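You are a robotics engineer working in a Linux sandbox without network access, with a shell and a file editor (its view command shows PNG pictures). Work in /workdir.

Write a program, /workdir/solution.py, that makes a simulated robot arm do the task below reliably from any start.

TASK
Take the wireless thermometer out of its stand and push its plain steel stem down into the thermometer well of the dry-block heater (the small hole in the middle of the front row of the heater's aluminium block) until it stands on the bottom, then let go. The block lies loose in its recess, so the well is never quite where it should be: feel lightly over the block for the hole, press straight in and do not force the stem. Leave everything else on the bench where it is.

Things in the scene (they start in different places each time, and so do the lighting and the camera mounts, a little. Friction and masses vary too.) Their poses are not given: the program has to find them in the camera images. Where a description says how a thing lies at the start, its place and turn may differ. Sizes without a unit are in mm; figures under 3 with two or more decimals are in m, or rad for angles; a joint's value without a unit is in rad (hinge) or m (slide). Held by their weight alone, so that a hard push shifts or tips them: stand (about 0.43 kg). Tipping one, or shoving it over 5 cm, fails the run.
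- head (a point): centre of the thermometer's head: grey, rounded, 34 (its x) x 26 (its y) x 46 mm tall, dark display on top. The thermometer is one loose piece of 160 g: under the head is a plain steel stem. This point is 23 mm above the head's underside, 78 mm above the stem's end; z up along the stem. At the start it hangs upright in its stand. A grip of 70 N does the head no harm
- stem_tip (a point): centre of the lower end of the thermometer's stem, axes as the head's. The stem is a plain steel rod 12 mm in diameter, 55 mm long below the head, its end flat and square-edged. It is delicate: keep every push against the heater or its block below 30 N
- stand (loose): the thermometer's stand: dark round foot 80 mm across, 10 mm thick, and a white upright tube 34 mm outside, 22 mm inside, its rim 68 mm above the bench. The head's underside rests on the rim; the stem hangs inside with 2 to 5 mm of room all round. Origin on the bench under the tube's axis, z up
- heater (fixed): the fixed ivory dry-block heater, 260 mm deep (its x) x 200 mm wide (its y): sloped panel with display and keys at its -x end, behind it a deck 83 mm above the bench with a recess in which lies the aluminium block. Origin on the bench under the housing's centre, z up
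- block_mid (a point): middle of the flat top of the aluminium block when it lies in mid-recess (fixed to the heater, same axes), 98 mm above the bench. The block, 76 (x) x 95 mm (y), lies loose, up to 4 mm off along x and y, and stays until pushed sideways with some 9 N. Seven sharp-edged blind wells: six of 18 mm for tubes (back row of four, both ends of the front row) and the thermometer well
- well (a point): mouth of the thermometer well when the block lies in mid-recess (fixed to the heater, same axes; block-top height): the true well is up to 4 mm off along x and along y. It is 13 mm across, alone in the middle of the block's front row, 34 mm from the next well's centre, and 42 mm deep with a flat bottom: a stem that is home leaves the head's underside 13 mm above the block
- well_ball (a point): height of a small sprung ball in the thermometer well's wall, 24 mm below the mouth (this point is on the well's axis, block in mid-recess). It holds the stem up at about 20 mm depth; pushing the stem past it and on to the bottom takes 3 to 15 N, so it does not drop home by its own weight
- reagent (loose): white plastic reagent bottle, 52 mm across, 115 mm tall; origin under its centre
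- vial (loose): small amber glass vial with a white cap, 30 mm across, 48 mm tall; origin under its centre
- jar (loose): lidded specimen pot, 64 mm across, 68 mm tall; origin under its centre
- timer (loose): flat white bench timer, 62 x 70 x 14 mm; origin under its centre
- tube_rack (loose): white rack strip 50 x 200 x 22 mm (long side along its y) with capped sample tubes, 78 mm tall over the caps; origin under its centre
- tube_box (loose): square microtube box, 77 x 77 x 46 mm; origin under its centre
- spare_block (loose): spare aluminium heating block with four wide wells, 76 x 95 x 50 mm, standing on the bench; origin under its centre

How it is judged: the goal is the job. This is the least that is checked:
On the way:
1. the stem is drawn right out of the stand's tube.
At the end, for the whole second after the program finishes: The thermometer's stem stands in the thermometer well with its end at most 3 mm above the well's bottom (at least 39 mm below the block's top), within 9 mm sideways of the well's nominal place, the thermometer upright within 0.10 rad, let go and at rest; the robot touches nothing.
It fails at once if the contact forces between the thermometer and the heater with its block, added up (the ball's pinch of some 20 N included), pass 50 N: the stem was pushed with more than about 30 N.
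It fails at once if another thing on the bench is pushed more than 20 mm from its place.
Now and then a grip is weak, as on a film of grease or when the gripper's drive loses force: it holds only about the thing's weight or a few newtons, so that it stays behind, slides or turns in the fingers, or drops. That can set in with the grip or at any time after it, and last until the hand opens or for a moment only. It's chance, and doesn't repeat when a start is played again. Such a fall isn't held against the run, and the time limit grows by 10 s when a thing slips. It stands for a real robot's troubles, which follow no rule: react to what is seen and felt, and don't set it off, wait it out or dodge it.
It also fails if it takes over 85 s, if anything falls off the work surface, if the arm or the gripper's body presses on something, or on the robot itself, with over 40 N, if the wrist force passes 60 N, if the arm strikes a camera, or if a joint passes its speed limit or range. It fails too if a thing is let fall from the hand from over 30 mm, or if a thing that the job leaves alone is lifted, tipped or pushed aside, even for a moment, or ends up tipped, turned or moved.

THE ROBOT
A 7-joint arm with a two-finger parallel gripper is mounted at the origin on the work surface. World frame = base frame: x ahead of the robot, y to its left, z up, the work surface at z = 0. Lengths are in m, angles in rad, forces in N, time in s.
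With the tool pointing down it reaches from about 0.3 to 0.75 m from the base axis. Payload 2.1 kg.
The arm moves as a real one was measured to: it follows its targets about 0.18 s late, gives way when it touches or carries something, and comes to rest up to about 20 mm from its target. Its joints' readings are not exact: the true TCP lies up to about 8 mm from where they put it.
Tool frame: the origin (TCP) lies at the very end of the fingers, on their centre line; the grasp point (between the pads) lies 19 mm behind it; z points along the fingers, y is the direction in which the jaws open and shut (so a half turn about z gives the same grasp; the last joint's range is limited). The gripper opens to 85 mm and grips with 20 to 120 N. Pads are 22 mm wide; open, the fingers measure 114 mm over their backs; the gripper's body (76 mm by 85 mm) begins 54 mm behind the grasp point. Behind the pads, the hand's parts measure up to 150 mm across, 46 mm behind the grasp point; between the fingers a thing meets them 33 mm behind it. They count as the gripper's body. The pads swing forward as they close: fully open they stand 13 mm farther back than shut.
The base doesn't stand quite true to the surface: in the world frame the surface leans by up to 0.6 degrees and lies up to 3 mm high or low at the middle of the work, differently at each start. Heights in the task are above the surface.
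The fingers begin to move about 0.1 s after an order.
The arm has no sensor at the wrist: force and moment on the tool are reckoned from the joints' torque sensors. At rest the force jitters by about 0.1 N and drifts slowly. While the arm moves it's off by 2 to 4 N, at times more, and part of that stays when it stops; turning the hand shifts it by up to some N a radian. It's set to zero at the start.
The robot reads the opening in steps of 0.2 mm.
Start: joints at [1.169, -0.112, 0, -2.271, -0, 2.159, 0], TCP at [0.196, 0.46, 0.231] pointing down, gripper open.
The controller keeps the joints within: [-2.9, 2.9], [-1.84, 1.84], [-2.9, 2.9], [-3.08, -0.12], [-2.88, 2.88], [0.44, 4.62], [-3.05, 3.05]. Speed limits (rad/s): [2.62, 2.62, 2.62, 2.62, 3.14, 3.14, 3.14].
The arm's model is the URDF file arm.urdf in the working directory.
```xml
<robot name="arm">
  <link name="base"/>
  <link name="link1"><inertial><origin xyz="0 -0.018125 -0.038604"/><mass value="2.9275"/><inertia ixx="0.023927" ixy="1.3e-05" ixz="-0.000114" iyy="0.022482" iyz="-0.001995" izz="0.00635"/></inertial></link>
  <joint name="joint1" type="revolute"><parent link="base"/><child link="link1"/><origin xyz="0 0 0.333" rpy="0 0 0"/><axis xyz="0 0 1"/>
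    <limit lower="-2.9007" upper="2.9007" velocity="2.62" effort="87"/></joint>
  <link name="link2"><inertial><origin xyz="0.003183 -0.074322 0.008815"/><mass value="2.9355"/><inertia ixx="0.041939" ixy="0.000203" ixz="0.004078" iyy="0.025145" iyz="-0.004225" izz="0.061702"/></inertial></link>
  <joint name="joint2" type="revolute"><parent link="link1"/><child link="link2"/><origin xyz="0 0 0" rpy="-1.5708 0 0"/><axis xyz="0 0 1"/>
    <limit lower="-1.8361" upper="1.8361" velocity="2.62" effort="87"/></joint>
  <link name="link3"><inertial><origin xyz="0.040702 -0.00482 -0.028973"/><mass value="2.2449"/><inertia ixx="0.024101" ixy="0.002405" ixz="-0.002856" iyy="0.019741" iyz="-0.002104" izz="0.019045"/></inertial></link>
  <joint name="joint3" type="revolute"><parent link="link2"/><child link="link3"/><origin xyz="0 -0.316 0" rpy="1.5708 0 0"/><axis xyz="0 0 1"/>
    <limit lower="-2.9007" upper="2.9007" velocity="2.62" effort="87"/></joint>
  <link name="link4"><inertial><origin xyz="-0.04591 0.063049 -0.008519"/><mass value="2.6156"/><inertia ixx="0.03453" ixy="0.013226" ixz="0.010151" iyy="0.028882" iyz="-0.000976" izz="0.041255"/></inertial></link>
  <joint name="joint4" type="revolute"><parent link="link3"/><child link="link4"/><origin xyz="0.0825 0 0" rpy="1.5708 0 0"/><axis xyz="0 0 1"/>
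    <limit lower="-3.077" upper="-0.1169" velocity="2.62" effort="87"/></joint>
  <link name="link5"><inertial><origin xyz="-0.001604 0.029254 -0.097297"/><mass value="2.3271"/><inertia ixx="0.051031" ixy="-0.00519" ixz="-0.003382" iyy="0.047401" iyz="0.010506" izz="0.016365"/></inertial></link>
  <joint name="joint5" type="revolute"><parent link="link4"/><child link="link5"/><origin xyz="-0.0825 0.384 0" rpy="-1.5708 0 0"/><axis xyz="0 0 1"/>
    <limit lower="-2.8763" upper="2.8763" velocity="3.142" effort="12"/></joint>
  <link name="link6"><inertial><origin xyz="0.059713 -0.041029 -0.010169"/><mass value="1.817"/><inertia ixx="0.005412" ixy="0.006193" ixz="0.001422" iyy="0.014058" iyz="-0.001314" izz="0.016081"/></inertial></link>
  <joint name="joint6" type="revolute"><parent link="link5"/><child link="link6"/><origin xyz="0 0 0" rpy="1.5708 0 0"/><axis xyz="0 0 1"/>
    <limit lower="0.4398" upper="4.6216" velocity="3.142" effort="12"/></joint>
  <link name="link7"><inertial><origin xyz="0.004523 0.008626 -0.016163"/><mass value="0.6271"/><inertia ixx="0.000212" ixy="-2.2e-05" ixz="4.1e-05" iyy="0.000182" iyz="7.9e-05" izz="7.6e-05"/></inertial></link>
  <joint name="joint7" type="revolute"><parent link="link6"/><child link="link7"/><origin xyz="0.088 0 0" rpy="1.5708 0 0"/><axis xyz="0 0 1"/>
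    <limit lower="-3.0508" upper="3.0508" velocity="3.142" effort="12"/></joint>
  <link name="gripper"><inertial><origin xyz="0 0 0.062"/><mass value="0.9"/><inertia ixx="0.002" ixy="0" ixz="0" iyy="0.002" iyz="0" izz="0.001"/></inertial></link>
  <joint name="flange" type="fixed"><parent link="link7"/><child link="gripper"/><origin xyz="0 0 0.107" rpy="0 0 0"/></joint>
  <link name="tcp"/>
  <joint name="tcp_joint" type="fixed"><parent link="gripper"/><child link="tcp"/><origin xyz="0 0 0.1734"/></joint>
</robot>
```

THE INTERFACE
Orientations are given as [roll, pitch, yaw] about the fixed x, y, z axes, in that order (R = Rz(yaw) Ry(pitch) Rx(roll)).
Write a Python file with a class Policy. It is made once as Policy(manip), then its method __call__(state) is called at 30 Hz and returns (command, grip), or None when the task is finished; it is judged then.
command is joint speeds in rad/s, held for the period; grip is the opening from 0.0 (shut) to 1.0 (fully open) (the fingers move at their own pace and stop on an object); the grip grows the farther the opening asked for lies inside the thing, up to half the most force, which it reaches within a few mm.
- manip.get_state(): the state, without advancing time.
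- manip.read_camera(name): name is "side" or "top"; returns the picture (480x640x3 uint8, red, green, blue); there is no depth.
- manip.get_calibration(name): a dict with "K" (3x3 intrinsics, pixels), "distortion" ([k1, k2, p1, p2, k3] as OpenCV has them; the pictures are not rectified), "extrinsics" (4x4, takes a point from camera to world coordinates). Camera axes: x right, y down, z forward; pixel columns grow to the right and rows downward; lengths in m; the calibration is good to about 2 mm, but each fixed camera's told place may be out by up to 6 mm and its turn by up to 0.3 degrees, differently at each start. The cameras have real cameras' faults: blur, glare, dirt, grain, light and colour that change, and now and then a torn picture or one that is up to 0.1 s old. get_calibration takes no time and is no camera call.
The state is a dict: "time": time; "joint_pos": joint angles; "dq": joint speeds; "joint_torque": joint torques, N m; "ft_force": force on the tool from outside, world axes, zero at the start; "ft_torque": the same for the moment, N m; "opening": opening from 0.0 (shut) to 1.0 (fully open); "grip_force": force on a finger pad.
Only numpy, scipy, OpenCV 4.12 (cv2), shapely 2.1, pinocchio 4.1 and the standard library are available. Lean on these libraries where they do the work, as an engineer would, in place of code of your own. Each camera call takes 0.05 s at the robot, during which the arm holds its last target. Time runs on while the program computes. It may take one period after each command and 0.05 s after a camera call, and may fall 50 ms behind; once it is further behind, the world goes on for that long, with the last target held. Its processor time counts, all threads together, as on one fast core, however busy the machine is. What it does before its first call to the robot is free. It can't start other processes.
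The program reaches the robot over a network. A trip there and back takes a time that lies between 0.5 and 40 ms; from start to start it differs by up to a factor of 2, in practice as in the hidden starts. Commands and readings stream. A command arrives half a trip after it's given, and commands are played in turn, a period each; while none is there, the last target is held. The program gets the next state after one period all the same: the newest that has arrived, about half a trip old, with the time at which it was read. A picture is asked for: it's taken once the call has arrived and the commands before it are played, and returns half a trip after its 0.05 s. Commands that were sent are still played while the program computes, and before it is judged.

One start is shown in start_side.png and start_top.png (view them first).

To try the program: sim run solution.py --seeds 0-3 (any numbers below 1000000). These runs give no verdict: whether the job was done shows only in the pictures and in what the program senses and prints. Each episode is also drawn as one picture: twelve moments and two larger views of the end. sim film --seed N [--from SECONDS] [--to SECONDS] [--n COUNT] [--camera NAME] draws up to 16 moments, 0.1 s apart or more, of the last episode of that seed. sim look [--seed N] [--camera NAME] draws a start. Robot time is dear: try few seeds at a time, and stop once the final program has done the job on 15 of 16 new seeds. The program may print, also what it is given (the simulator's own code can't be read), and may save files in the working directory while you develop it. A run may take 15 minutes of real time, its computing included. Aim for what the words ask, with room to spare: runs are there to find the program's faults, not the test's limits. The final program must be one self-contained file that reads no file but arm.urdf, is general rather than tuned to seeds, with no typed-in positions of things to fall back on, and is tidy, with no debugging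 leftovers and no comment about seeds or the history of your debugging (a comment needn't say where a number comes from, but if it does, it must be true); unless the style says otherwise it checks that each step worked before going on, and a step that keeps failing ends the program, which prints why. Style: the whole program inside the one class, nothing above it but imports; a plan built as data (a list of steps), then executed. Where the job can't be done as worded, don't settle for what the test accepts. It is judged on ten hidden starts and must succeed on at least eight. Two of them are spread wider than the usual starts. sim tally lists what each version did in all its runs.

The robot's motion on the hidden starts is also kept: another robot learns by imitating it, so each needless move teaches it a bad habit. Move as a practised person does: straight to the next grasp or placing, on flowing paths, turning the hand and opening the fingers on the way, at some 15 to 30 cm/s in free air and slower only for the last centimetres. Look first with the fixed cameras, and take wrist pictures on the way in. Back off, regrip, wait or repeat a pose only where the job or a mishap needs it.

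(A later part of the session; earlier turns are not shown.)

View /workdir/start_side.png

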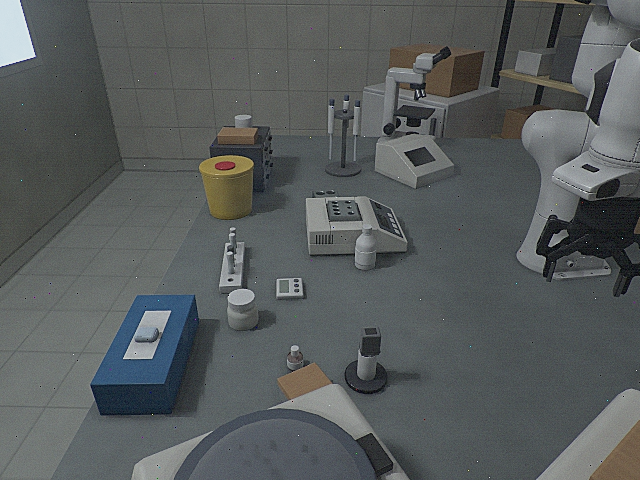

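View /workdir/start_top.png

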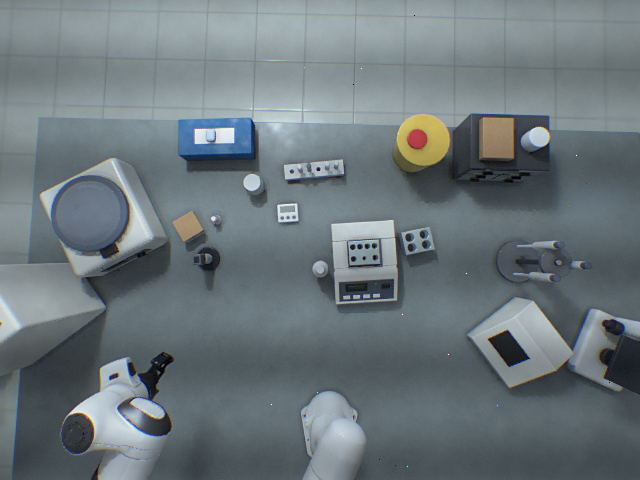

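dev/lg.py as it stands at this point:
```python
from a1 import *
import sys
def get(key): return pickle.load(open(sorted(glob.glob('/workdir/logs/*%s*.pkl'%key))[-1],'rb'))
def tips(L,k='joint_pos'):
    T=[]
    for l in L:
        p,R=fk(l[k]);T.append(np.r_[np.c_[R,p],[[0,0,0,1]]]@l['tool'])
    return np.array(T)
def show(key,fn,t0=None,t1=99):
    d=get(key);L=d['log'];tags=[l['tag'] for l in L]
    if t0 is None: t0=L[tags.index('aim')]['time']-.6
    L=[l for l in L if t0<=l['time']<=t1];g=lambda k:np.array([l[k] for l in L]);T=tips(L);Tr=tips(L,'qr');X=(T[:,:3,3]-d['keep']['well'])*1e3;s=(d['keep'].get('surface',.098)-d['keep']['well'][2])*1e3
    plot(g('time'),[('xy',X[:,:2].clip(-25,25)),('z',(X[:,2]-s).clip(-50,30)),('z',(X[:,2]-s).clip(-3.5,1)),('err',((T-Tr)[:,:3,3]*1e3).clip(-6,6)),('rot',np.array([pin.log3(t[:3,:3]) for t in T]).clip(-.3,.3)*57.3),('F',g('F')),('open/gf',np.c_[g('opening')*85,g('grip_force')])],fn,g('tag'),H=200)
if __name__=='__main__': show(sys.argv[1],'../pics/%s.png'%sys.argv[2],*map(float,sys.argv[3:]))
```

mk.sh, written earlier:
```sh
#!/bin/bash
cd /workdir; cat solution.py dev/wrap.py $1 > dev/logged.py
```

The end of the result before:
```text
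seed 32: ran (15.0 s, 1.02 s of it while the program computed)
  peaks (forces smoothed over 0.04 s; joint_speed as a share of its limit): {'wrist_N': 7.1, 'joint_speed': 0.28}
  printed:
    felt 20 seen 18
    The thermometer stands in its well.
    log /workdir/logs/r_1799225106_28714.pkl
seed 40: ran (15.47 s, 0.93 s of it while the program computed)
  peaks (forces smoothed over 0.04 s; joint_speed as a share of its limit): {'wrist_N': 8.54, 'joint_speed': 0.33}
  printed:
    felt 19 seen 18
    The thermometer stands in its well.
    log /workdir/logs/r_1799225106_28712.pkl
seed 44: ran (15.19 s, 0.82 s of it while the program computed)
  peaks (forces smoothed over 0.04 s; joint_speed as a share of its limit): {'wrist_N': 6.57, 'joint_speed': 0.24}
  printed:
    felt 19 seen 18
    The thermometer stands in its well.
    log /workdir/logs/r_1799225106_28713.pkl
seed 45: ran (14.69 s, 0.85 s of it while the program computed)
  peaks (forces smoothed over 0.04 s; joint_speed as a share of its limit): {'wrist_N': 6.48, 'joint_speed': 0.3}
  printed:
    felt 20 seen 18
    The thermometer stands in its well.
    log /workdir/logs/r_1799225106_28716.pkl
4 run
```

```bash
cd /workdir; dev/mk.sh dev/fault.py
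echo '{"step":"carry","after":1.1,"dur":0.45,"extra":3.0}' > dev/fault.json;  sim run dev/logged.py --seeds 46 
echo '{"step":"carry","after":2.8,"dur":0.5,"extra":3.0}' > dev/fault.json;  sim run dev/logged.py --seeds 36
echo 'Policy.GENTLE_PUSH = 1.0' > dev/low.py; dev/mk.sh dev/low.py; sim run dev/logged.py --seeds 47
cd dev; export OMP_NUM_THREADS=1; set -- $(ls -t ../logs | head -3 | sed 's/r_//;s/.pkl//'); echo $@; python3 lg.py $3 a 17;  python3 lg.py $2 b 17; python3 lg.py $1 c
```

```text
seed 46: ran (32.3 s, 2.56 s of it while the program computed)
  peaks (forces smoothed over 0.04 s; joint_speed as a share of its limit): {'wrist_N': 7.36, 'joint_speed': 0.31}
  printed:
    5.7 s, carry: no hold on the thermometer
    6.6 s, search: thermometer out of sight
    The thermometer stands in its well.
    log /workdir/logs/r_1799225165_977.pkl
seed 46 drawn, picture: /workdir/pics/film_95_46.png
1 run
seed 36: ran (37.3 s, 2.73 s of it while the program computed)
  peaks (forces smoothed over 0.04 s; joint_speed as a share of its limit): {'wrist_N': 8.99, 'joint_speed': 0.62}
  printed:
    7.4 s, touch_down: no hold on the thermometer
    8.3 s, search: thermometer out of sight
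    The thermometer stands in its well.
    log /workdir/logs/r_1799225231_2667.pkl
seed 36 drawn, picture: /workdir/pics/film_96_36.png
1 run
seed 47: ran (15.82 s, 0.85 s of it while the program computed)
  peaks (forces smoothed over 0.04 s; joint_speed as a share of its limit): {'wrist_N': 6.77, 'joint_speed': 0.37}
  printed:
    The thermometer stands in its well.
    log /workdir/logs/r_1799225301_4071.pkl
seed 47 drawn, picture: /workdir/pics/film_97_47.png
1 run
1799225301_4071 1799225231_2667 1799225165_977
```

View /workdir/pics/film_96_36.png

View /workdir/pics/a.png

View /workdir/pics/c.png

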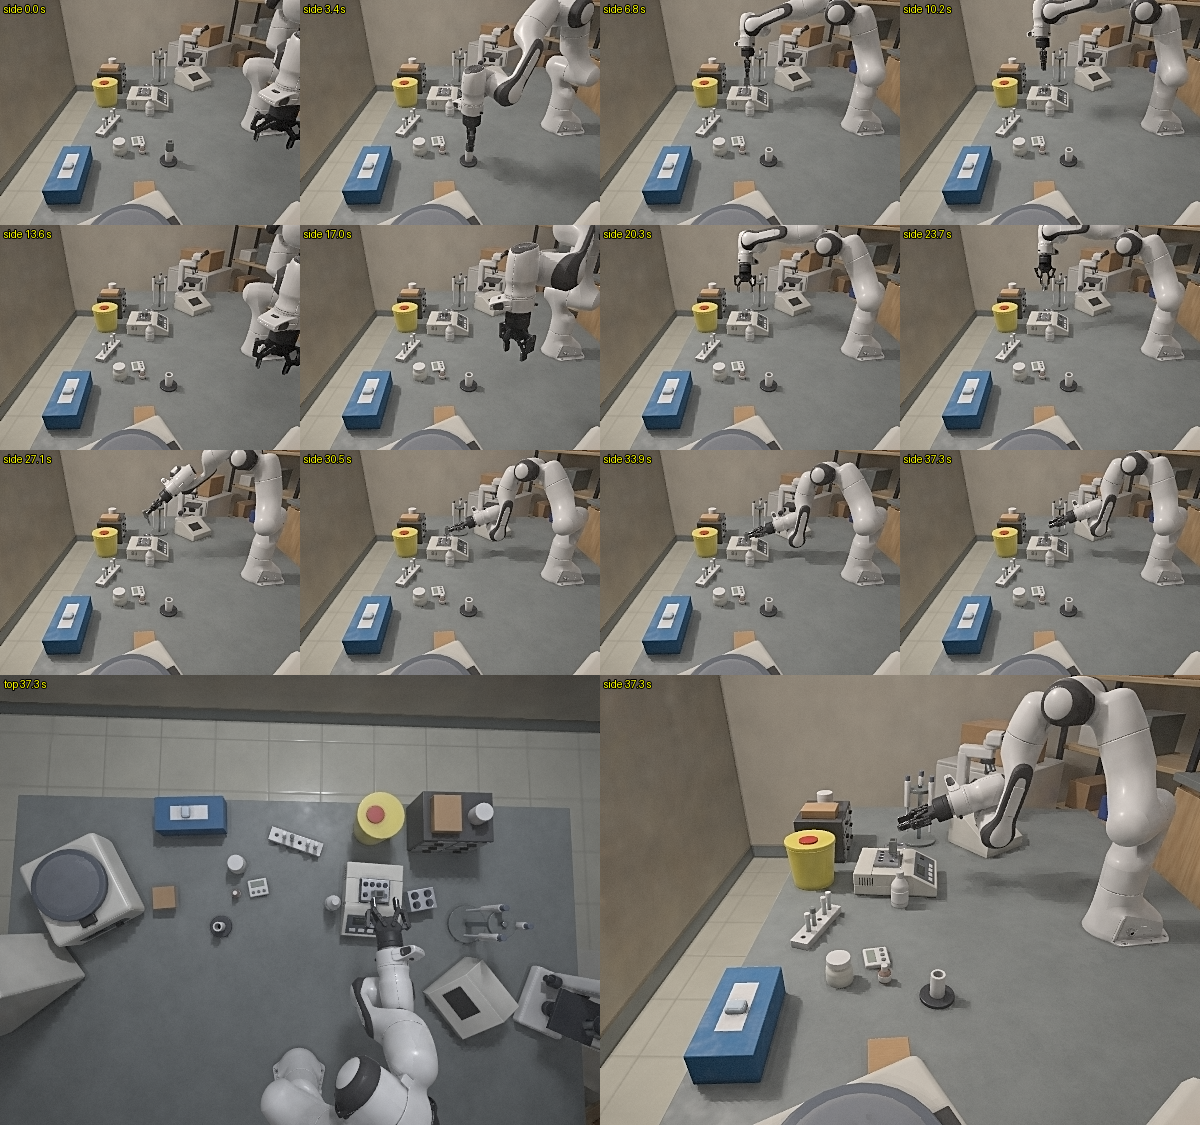

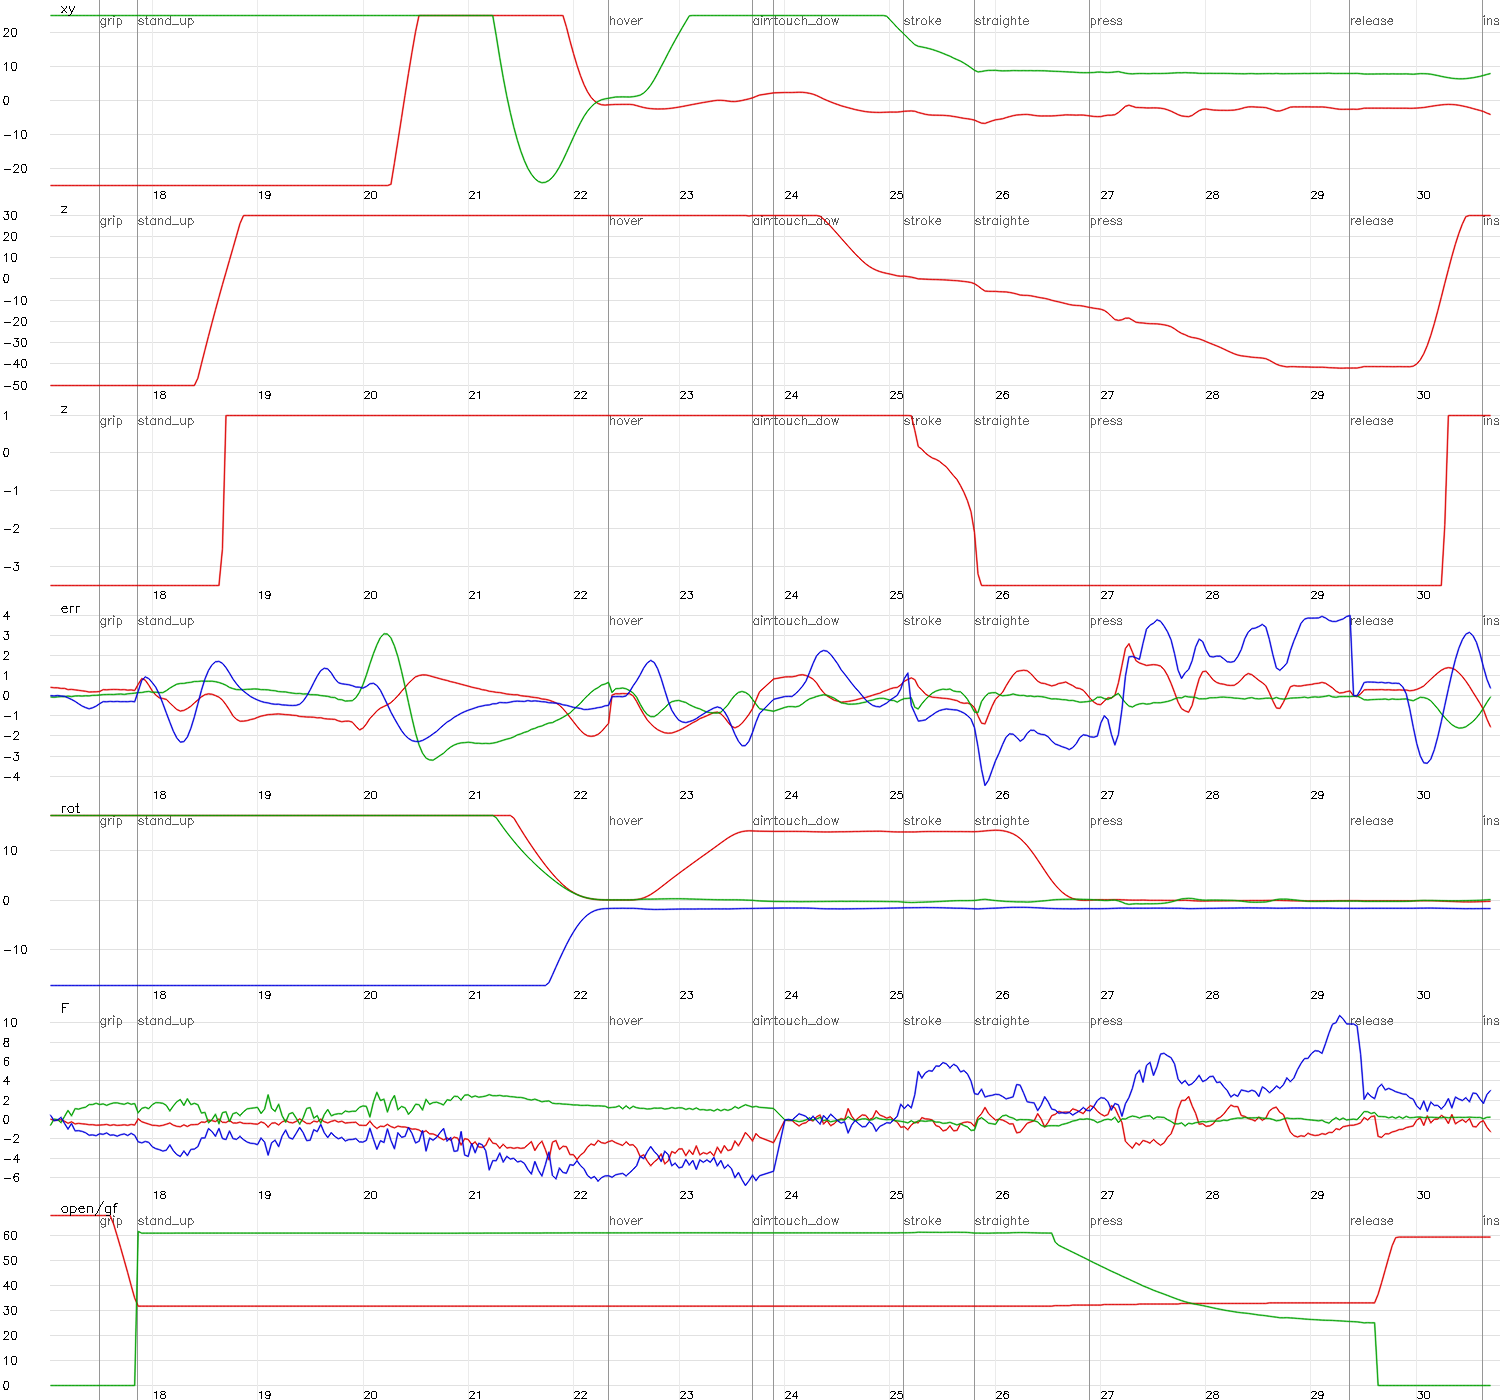

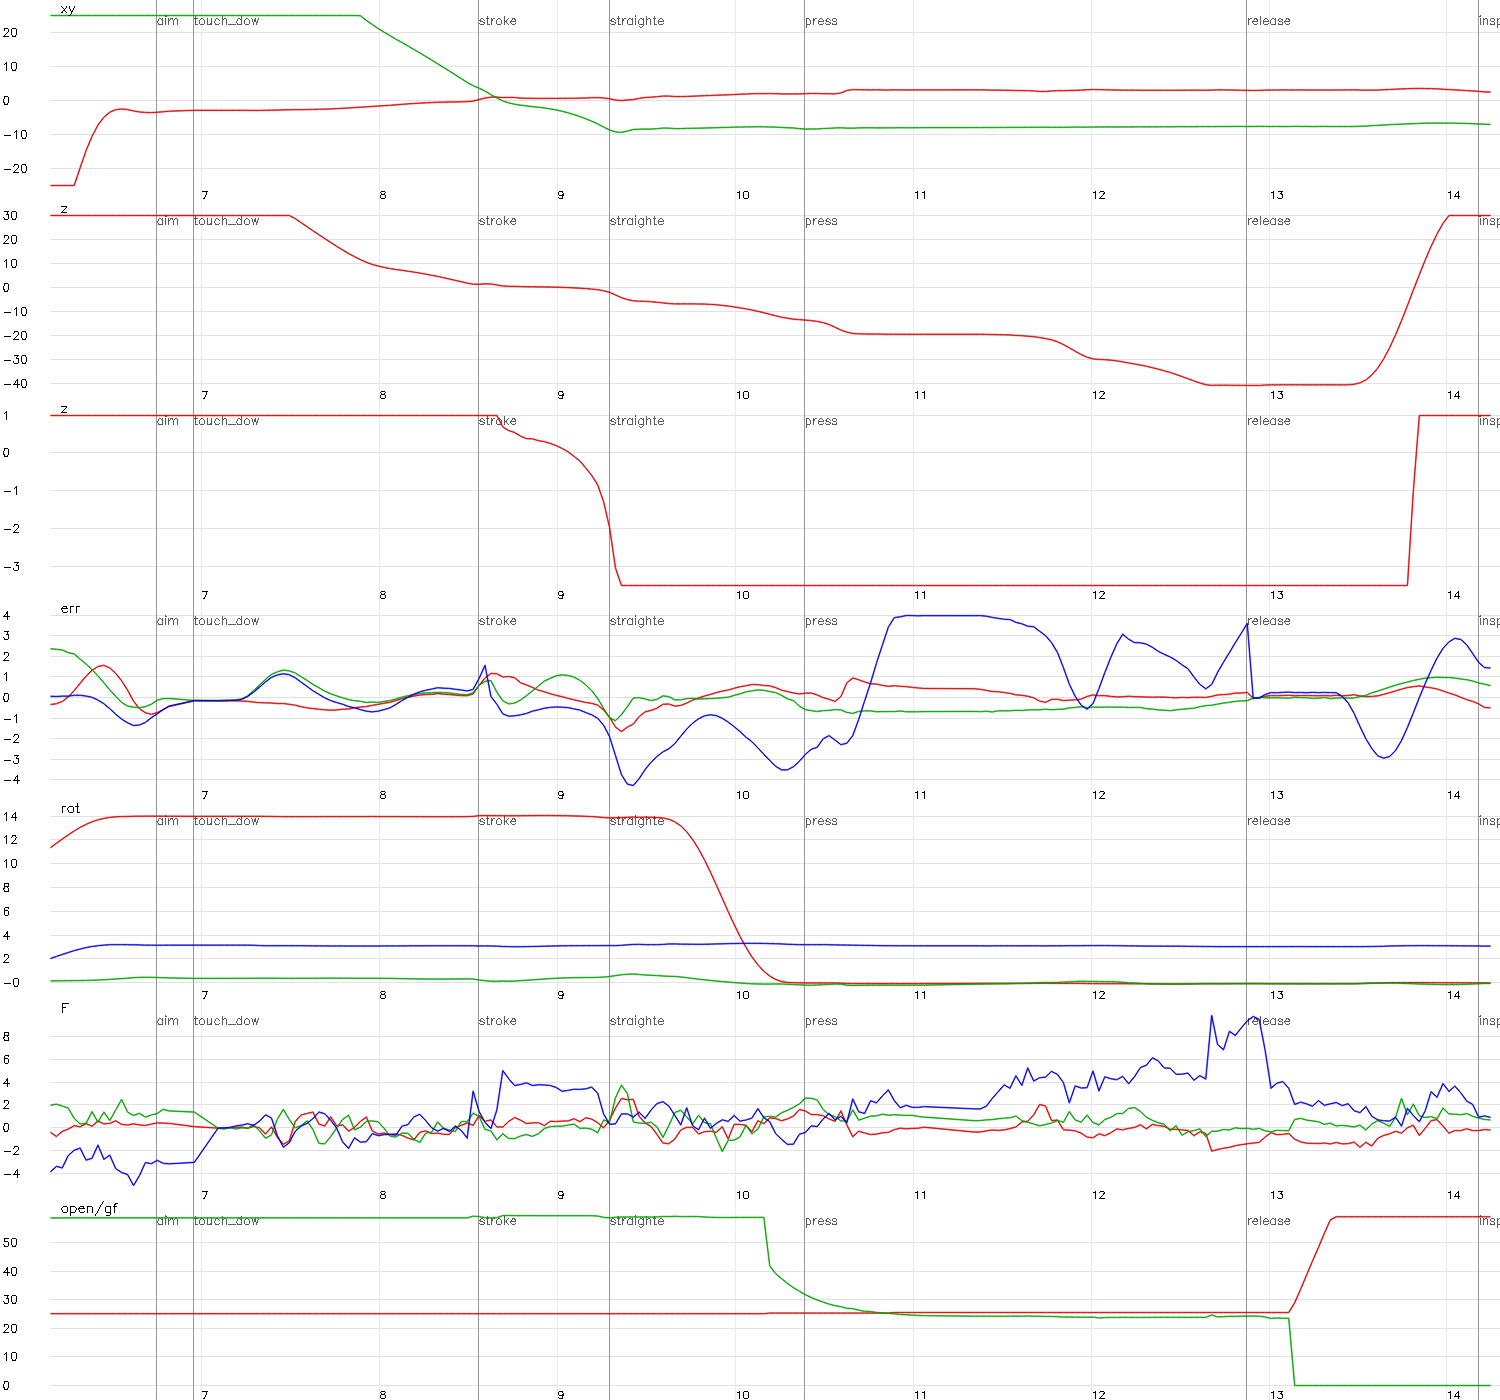

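```bash
cd /workdir; sed -n '1,60p;520,650p' solution.py; sed -n '925,1060p' solution.py; python3 - <<'EOF'
import re,ast
s=open('/workdir/solution.py').read()
t=ast.parse(s);c=[n for n in t.body if isinstance(n,ast.ClassDef)][0]
names=[n.name for n in c.body if isinstance(n,ast.FunctionDef)]+[x.id for n in c.body if isinstance(n,ast.Assign) for tt in n.targets for x in ast.walk(tt) if isinstance(x,ast.Name)]
print('unused',[n for n in names if len(re.findall(r'\b'+n+r'\b',s))<2], 'dups',{n for n in names if names.count(n)>1},[type(n).__name__ for n in t.body])
print([l for l in s.splitlines() if 'print(' in l or 'dbg' in l or 'seed' in l.lower() or len(l)>120])
EOF
```

```text
from collections import Counter, deque
from itertools import product
from types import SimpleNamespace

import cv2
import numpy as np
import pinocchio as pin
from scipy import ndimage
from scipy.optimize import least_squares
from scipy.special import expit


class Policy:
    """Moves the thermometer from its stand into the thermometer well of the dry-block heater.

    The fixed cameras find the stand and the block. Above the block, the side camera shows where the
    stem is against the well. The stem is set down leaning, drawn lightly over the block until its
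    edge drops into the hole, stood upright and pressed home.

    Every pose is that of the stem's end: z up the stem, y along the jaws. Units: m, rad, N, s.
    """

    DT = 1 / 30
    UP = np.array([0.0, 0.0, 1.0])

    # A model of the arm that fits its logged motion: springs and dampers at the joints and the flange,
    # dry friction (set a little low), a steady torque error and rotor inertia. Commands act DELAY periods late.
    JOINT_STIFFNESS = np.array([40.0, 30, 50, 25, 35, 25, 10])
    JOINT_DAMPING = np.array([4.0, 6, 5, 5, 3, 2, 1])
    FLANGE_STIFFNESS = np.repeat([400.0, 15.0], 3)
    FLANGE_DAMPING = np.repeat([37.0, 2.0], 3)
    JOINT_FRICTION = np.array([0.72, 1.1, 0.57, 1.0, 0.78, 0.56, 0.46])
    JOINT_BIAS = np.array([-0.27, -0.85, 0.05, 0.58, -0.12, -0.07, 0.0])
    ROTOR_INERTIA = np.array([0.08, 0.13, 0.1, 0.13, 0.07, 0.07, 0.05])
    DELAY = 3
    # In logged runs the hand was steadily farther round the base axis than the readings said.
    READING_ERROR = np.array([0.012, 0, 0, 0, 0, 0, 0])
    MAX_JOINT_SPEED = 1.8
    JAW_SPAN = 0.085

    # The thermometer, with heights from the stem's end.
    WEIGHT = 1.57
    HEAD_HALVES = (0.017, 0.013)
    STEM, HEAD_MIDDLE, HEAD_TOP = 0.055, 0.078, 0.101
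    FINGERTIPS = 0.065
    HANGING = 0.013  # the stem's end above the bench while in the stand

    # The heater. WELLS holds x, y and radius in the block's frame; the thermometer well is last.
    DECK, BLOCK_TOP, WELL_DEPTH = 0.083, 0.098, 0.042
    WELLS = np.array([(0.0185, y, 0.009) for y in (-0.034, -0.0113, 0.0113, 0.034)]
                     + [(-0.0185, -0.034, 0.009), (-0.0185, 0.034, 0.009), (-0.0185, 0.0, 0.0065)])

    LEAN = np.radians(14)
    LEAN_RISE = 0.006 * np.sin(LEAN)  # the middle of the leaning stem's end above its lowest edge
    LANES = (0.0, -0.004, 0.004, 0.0, -0.008, 0.008)  # sideways offset of each try for the hole
    FEEL_FORCE, GENTLE_PUSH, FIRM_PUSH, EASY_GRIP = 5.0, 7.5, 17.0, 24.0
    SEATED = 0.012  # depth from which the well holds the thermometer up by itself
    PAST_BALL = 0.028  # depth from which only the bottom can stop a firm push
    HIGH = 0.26  # height for big turns of the hand


    def give_way(self, p):
        """This period's sideways step that lets the well guide the stem."""
        return (0.0015 * self.force + 2 * (self.tip - p))[:2] * self.DT

    def ease_grip(self):
        """Once the stem is well in, eases the squeeze bit by bit, so that the well can line the thermometer up."""
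        if self.surface - self.tip[2] > 0.007:
            excess = np.clip(self.state["grip_force"] - self.EASY_GRIP, -20, 20)
            self.opening = max((self.opening or self.state["opening"] - 0.002) + 1.5e-5 * excess, 1e-3)

    def smooth(self, corners, seconds, blend):
        """Samples of a polyline whose legs take the given times, its corners and ends rounded over blend seconds."""
        points = [corners[0]]
        for corner, duration in zip(corners[1:], seconds):
            points += list(np.linspace(points[-1], corner, int(duration / self.DT) + 2)[1:])
        window = np.hanning(int(blend / self.DT) + 2)[1:-1]
        points = np.pad(points, ((len(window) // 2,) * 2, (0, 0)), "edge")
        return ndimage.convolve1d(points, window / window.sum(), axis=0, mode="nearest")

    def path(self, legs, blend=0.5):
        """Poses, one a period, that flow through legs of (place, orientation, speed), turning at up to 1 rad/s."""
        start = self.planned()
        corners = [np.r_[start.translation, 0, 0, 0]] + [np.r_[p, pin.log3(R @ start.rotation.T)] for p, R, _ in legs]
        seconds = [max(np.linalg.norm(leg[:3]) / pace, np.linalg.norm(leg[3:]))
                   for leg, (_, _, pace) in zip(np.diff(corners, axis=0), legs)]
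        return [(x[:3], pin.exp3(x[3:]) @ start.rotation) for x in self.smooth(corners, seconds, blend)]

    def move(self, legs, blend=0.5):
        for pose in self.path(legs, blend):
            yield self.servo(*pose)

    def approach(self, legs, most_force):
        """Takes the open hand to a grasp. A touch just short of it ends the move; an earlier one spoils it."""
        self.opening, self.zero = 0.8, self.wrench()
        for pose in self.path(legs):
            yield self.servo(*pose)
            if np.linalg.norm(self.force) > most_force:
                self.relax()
                return "hand obstructed" if np.linalg.norm(self.tip - legs[-1][0]) > 0.008 else None
        yield from self.settle(0.0015)

    def rise(self, z):
        start = self.planned()
        if z > start.translation[2] + 0.005:
            yield from self.move([(np.r_[start.translation[:2], z], start.rotation, 0.18)])

    def swing(self, goal):
        """A move in joint space, for turns too big for a straight path."""
        start = self.refs[-1]
        way = np.linalg.norm(self.pose(goal).translation - self.planned().translation)
        for q in self.smooth([start, goal], [max(way / 0.25, abs(goal - start).max() / 1.1)], 0.7):
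            yield self.drive(q)

    def brake(self):
        for speed in np.linspace(self.speed, 0, 9)[1:]:
            yield self.drive(self.refs[-1] + speed * self.DT)

    def wait(self, seconds):
        for _ in range(round(seconds / self.DT)):
            yield self.hold()

    def settle(self, tolerance):
        goal = self.planned().translation
        for _ in range(20):
            if np.linalg.norm(self.tip - goal) < tolerance:
                return
            yield self.hold()

    def open_jaws(self, opening, enough):
        self.opening = opening
        for _ in range(45):
            if self.state["opening"] > enough:
                return
            yield self.hold()

    # ------------------------------------------------------------------ pictures

    def camera(self, name):
        """A camera with its lens distortion taken out; behind is its picture of the untouched scene."""
        told = self.manip.get_calibration(name)
        K, place = np.asarray(told["K"]), np.asarray(told["extrinsics"])
        maps = cv2.initUndistortRectifyMap(K, np.asarray(told["distortion"]), None, K, (640, 480), cv2.CV_32FC1)
        return SimpleNamespace(name=name, eye=place[:3, 3], P=K @ np.linalg.inv(place)[:3], maps=maps,
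                               behind=np.zeros((480, 640), np.float32))

    def shoot(self, cam, count):
        frames = [cv2.cvtColor(self.manip.read_camera(cam.name), cv2.COLOR_RGB2GRAY) for _ in range(count)]
        grey = np.median(np.float32(frames), axis=0)
        cam.grey = cv2.GaussianBlur(cv2.remap(grey, *cam.maps, cv2.INTER_CUBIC), (0, 0), 0.6).clip(0)

    @staticmethod
    def project(cam, points):
        h = points @ cam.P[:, :3].T + cam.P[:, 3]
        return h[..., :2] / h[..., 2:]

    @staticmethod
    def unproject(cam, pixel, z):
        ray = np.linalg.solve(cam.P[:, :3], np.r_[pixel, 1])
        return cam.eye + ray * (z - cam.eye[2]) / ray[2]

    @staticmethod
    def per_pixel(cam, point):
        """The 3x2 matrix that turns a shift in the picture into a shift of the point."""
        return np.linalg.inv(cam.P[:, :3])[:, :2] * (cam.P[2] @ np.r_[point, 1])

    @staticmethod
    def plan_view(cam, image, corner, cell, shape):
        """The picture resampled on a level grid: rows along x, columns along y."""
        x, y, z = corner
        H = cam.P @ np.array([[0, cell, x], [cell, 0, y], [0, 0, z], [0, 0, 1]])
        return cv2.warpPerspective(image, H, shape[::-1], flags=cv2.INTER_LINEAR | cv2.WARP_INVERSE_MAP,
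                                   borderMode=cv2.BORDER_REPLICATE)

    @staticmethod
    def peaks(score, size, count):
        cells = np.argwhere(score == ndimage.maximum_filter(score, size))
        return cells[np.argsort(-score[tuple(cells.T)])[:count]]

    def fuse(self, by_side, by_top):
        """One point from both cameras' sightings, each good across its own ray, and the known height."""
        weight = np.outer(self.UP, self.UP) / 0.002 ** 2
        total = weight @ by_top
        for cam, point in ((self.side, by_side), (self.top, by_top)):
            ray = point - cam.eye
            across = (np.eye(3) - np.outer(ray, ray) / (ray @ ray)) / (0.0025 ** 2 + 0.002 ** 2 * ray @ ray)
            weight, total = weight + across, total + across @ point
        return np.linalg.solve(weight, total)

    # ------------------------------------------------------------------ matching drawings to pictures
    # A drawing is a list of convex parts, each a set of world points, later parts covering earlier ones.

        def moved(T, shift, tilt=0.0):
            R = pin.exp3(tilt * stem.rotation[:, 1])
            return pin.SE3(R, head - R @ head + per_pixel @ shift) * T

        def drawing(_, v):
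            return self.held_parts(moved(stem, v[2:4], v[4])) + self.finger_parts(moved(hand, v[:2]))

        fingers = self.finger_parts(hand)
        tilts = np.radians([0, -4, 4, -9, 9, -15, 15, -22, 22, -30, 30])
        found = [self.spot(cam, self.held_parts(moved(stem, (0, 0), tilt)), range(-6, 7), range(-9, 13), fingers)
                 for tilt in tilts]
        best = np.argmax([sighting.gain * (1 - 0.3 * abs(tilt)) for sighting, tilt in zip(found, tilts)])
        guess = np.r_[0, 0, found[best].shift, tilts[best]]
        v = self.fit([cam], drawing, guess, (0.5, 0.5, 0.5, 0.5, 0.02), (5, 5, 5, 5, 0.02),
                     [self.patch(cam, drawing(cam, guess)[:-1], 2)])
        return moved(stem, v[2:4], v[4])

    def seen_depth(self):
        """By a fresh picture, how far the held thermometer has really sunk from where it was set down."""
        self.shoot(self.side, 2)
        return self.find_upright(np.r_[self.tip[:2], self.surface] + self.well_by_side - self.mouth, 3)[0]

    def find_upright(self, mouth, leeway):
        """The depth of the stem's end below a point, by the side camera, and whether a thermometer is there at all."""
        cam = self.side
        fingers = self.finger_parts(self.seen_hand())

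        def drawing(depth, aside=0.0):
            T = pin.SE3(self.upright, mouth - depth * self.UP + aside * self.across)
            return self.stem_parts(T, max(depth, 0)) + self.head_parts(cam, T, self.halves)

        pixels = self.patch(cam, [np.vstack(drawing(0.0) + drawing(self.WELL_DEPTH))], 2 + leeway)
        places = 0.003 * np.array(list(product(range(-2, 16), range(-leeway, leeway + 1))))
        misfit, depth = min((self.unexplained(cam, drawing(depth, aside) + fingers, pixels).var(), depth)
                            for depth, aside in places)
        return depth, misfit < 0.58 * self.unexplained(cam, fingers, pixels).var()

    def find_again_in_stand(self):
        """Whether the head's picture from the start is still over the stand; if so, its grasp is made ready."""
        cam, start = self.side, self.as_seen(self.side, self.in_stand)
        u, v, width, height = cv2.boundingRect(self.patch(cam, self.head_parts(cam, start, self.HEAD_HALVES), 2))
        view = cv2.getRectSubPix(cam.grey, (width + 12, height + 12), (u + (width - 1) / 2, v + (height - 1) / 2))
        _, likeness, _, cell = cv2.minMaxLoc(
            cv2.matchTemplate(view, cam.behind[v:v + height, u:u + width], cv2.TM_CCOEFF_NORMED))
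        if likeness < 0.7:
            return False
        head = start.act(self.HEAD_MIDDLE * self.UP)
        shift = self.unproject(cam, self.project(cam, head) + cell - 6, head[2]) - head
        self.tool = self.top_grasp()
        self.thermometer = pin.SE3(self.in_stand.rotation, self.in_stand.translation + shift)
        return True

    def changed(self, cam):
        """From 0 to 1, how much each pixel differs from the untouched scene, but for the arm and the stand's rim."""
        change = np.log((cam.grey + 10) / (cam.behind + 10))
        change = np.tanh(8 * (change - cv2.blur(change, (15, 15)))) ** 2
        fingertips = self.hand().translation
        joints = [joint.translation for joint in self.data.oMi] + [fingertips]
        ball = self.disc(0.1, -0.04, 0.04)
        arm = [np.vstack([a + ball, b + ball]) for a, b in zip(joints, joints[1:])]
        gone = self.head_parts(cam, self.as_seen(cam, self.in_stand), self.HEAD_HALVES)
        return change * (self.outline(cam, arm + gone, 2) == 0)

    def find_fallen(self):
        """Finds the thermometer in any attitude by its edges, since it is often as grey as the bench."""
        top, side = self.top, self.side
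        for cam in (top, side):
            cam.edges = self.edges(cam.grey) - 0.5 * self.edges(cam.behind)
            cam.edges *= cv2.dilate(self.changed(cam), np.ones((5, 5)))
        peaks = self.peaks(cv2.GaussianBlur(self.changed(top), (0, 0), 6), 25, 20)
        spots = [self.unproject(top, peak[::-1], 0.05) for peak in peaks]
        spots = [p for p in spots if 0.25 < np.hypot(*p[:2]) < 0.85 and self.in_view(side, p)][:2]

        def attitude(yaw, tilt, roll=0):
            return pin.rpy.rpyToMatrix(*np.radians([0, tilt, yaw])) @ self.turn(np.radians(roll))

        def from_above(spot, angles, reach=14):
            _, likeness, _, cell = cv2.minMaxLoc(self.edge_likeness(top, spot, attitude(*angles), reach))
            return likeness + (angles[1] % 90 == 0), self.project(top, spot) + cell - reach, angles

        def from_both(above, pixel, angles):
            on_heater = np.linalg.norm(self.unproject(top, pixel, self.BLOCK_TOP) - self.well) < 0.07
            ends = (self.unproject(top, pixel, z) for z in (0.01 + self.DECK * on_heater, 0.185))
            heads = np.linspace(*ends, 51) - top.offset
            pixels = self.project(side, heads + side.offset)
            shifts = np.round(pixels - pixels[25]).astype(int)
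            reach = abs(shifts).max()
            likeness = self.edge_likeness(side, heads[25] + side.offset, attitude(*angles), reach)
            likeness = cv2.dilate(likeness, np.ones((1, 3)))[tuple((shifts + reach).T[::-1])]
            return above + likeness.max(), heads[likeness.argmax()], angles

        def best(sightings, count):
            return sorted(sightings, key=lambda sighting: -sighting[0])[:count]

        found = []
        for spot, (tilt, step) in product(spots, ((0, 20), (15, 24), (40, 20), (65, 15), (90, 6), (110, 15))):
            sightings = [from_above(spot, angles) for angles in product(range(0, 360, step), [tilt], (0, 90))]
            found += [from_both(*sighting) for sighting in best(sightings, len(sightings) // 8)]
        found = best(found, 6)
        if not found or found[0][0] < 11.5:
            return False
        _, head, (yaw, tilt, _) = found[0]
        head = np.mean([other for _, other, _ in found if np.linalg.norm(other - head) < 0.015], axis=0)
        on_block = (abs(self.block.actInv(head)[:2]) < (0.038, 0.0475)).all()
        for floor in (self.BLOCK_TOP,) if on_block else (0.0, self.DECK):
            if tilt == 90 and abs(head[2] - floor - 0.015) < 0.025:
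                head[2] = floor + 0.014
        R = attitude(yaw, tilt)
        self.thermometer = pin.SE3(R, head - self.HEAD_MIDDLE * R[:, 2])
        return True

    def loose_parts(self, cam, head, R):
        """With their grey tones: the faces of the head that the camera sees, and the stem before or behind them."""
        T = pin.SE3(R, head - self.HEAD_MIDDLE * R[:, 2])
        box, eye = self.slab(*self.HEAD_HALVES, self.STEM + 0.002, self.HEAD_TOP - 0.002), R.T @ (cam.eye - head)
        faces = [box[np.argsort(box[:, axis] * eye[axis])[4:]] for axis in np.argsort(abs(eye))]
        faces, stem = list(zip(self.placed(faces, T), (60, 30, 90))), list(zip(self.stem_parts(T), (50, 200)))
        display = self.placed([self.slab(0.011, 0.008, self.HEAD_TOP - 0.002)], T)[0], 10
        return faces + stem if eye[2] < 0 else stem + faces + [display]

    def edge_likeness(self, cam, head, R, reach):
        """How well the edges of a loose thermometer match the picture's, for every shift up to reach pixels."""
        outlines = [(self.project(cam, part), tone) for part, tone in self.loose_parts(cam, head, R)]
        u, v, width, height = cv2.boundingRect(np.float32(np.vstack([outline for outline, _ in outlines])))
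        u, v, width, height = u - 3, v - 3, width + 7, height + 7
        drawn = np.full((height, width), 255, np.uint8)
        for outline, tone in outlines:
            cv2.fillConvexPoly(drawn, cv2.convexHull(np.int32(16 * (outline - (u, v)))), tone, cv2.LINE_AA, 4)
        drawn = self.edges(np.float32(drawn))
        size, middle = (width + 2 * reach, height + 2 * reach), (u + (width - 1) / 2, v + (height - 1) / 2)
        return sum(cv2.matchTemplate(cv2.getRectSubPix(seen, size, middle), plane, cv2.TM_CCORR)
                   for seen, plane in zip(cam.edges, drawn)) / np.linalg.norm(drawn)
unused ['__init__', '__call__'] dups set() ['ImportFrom', 'ImportFrom', 'ImportFrom', 'Import', 'Import', 'Import', 'ImportFrom', 'ImportFrom', 'ImportFrom', 'ClassDef']
['                print(f"Giving up: {situation}.")', '                    print(f"{self.state[\'time\']:.1f} s, {step.__name__}: {situation}")', '        print("The thermometer stands in its well.")']
```

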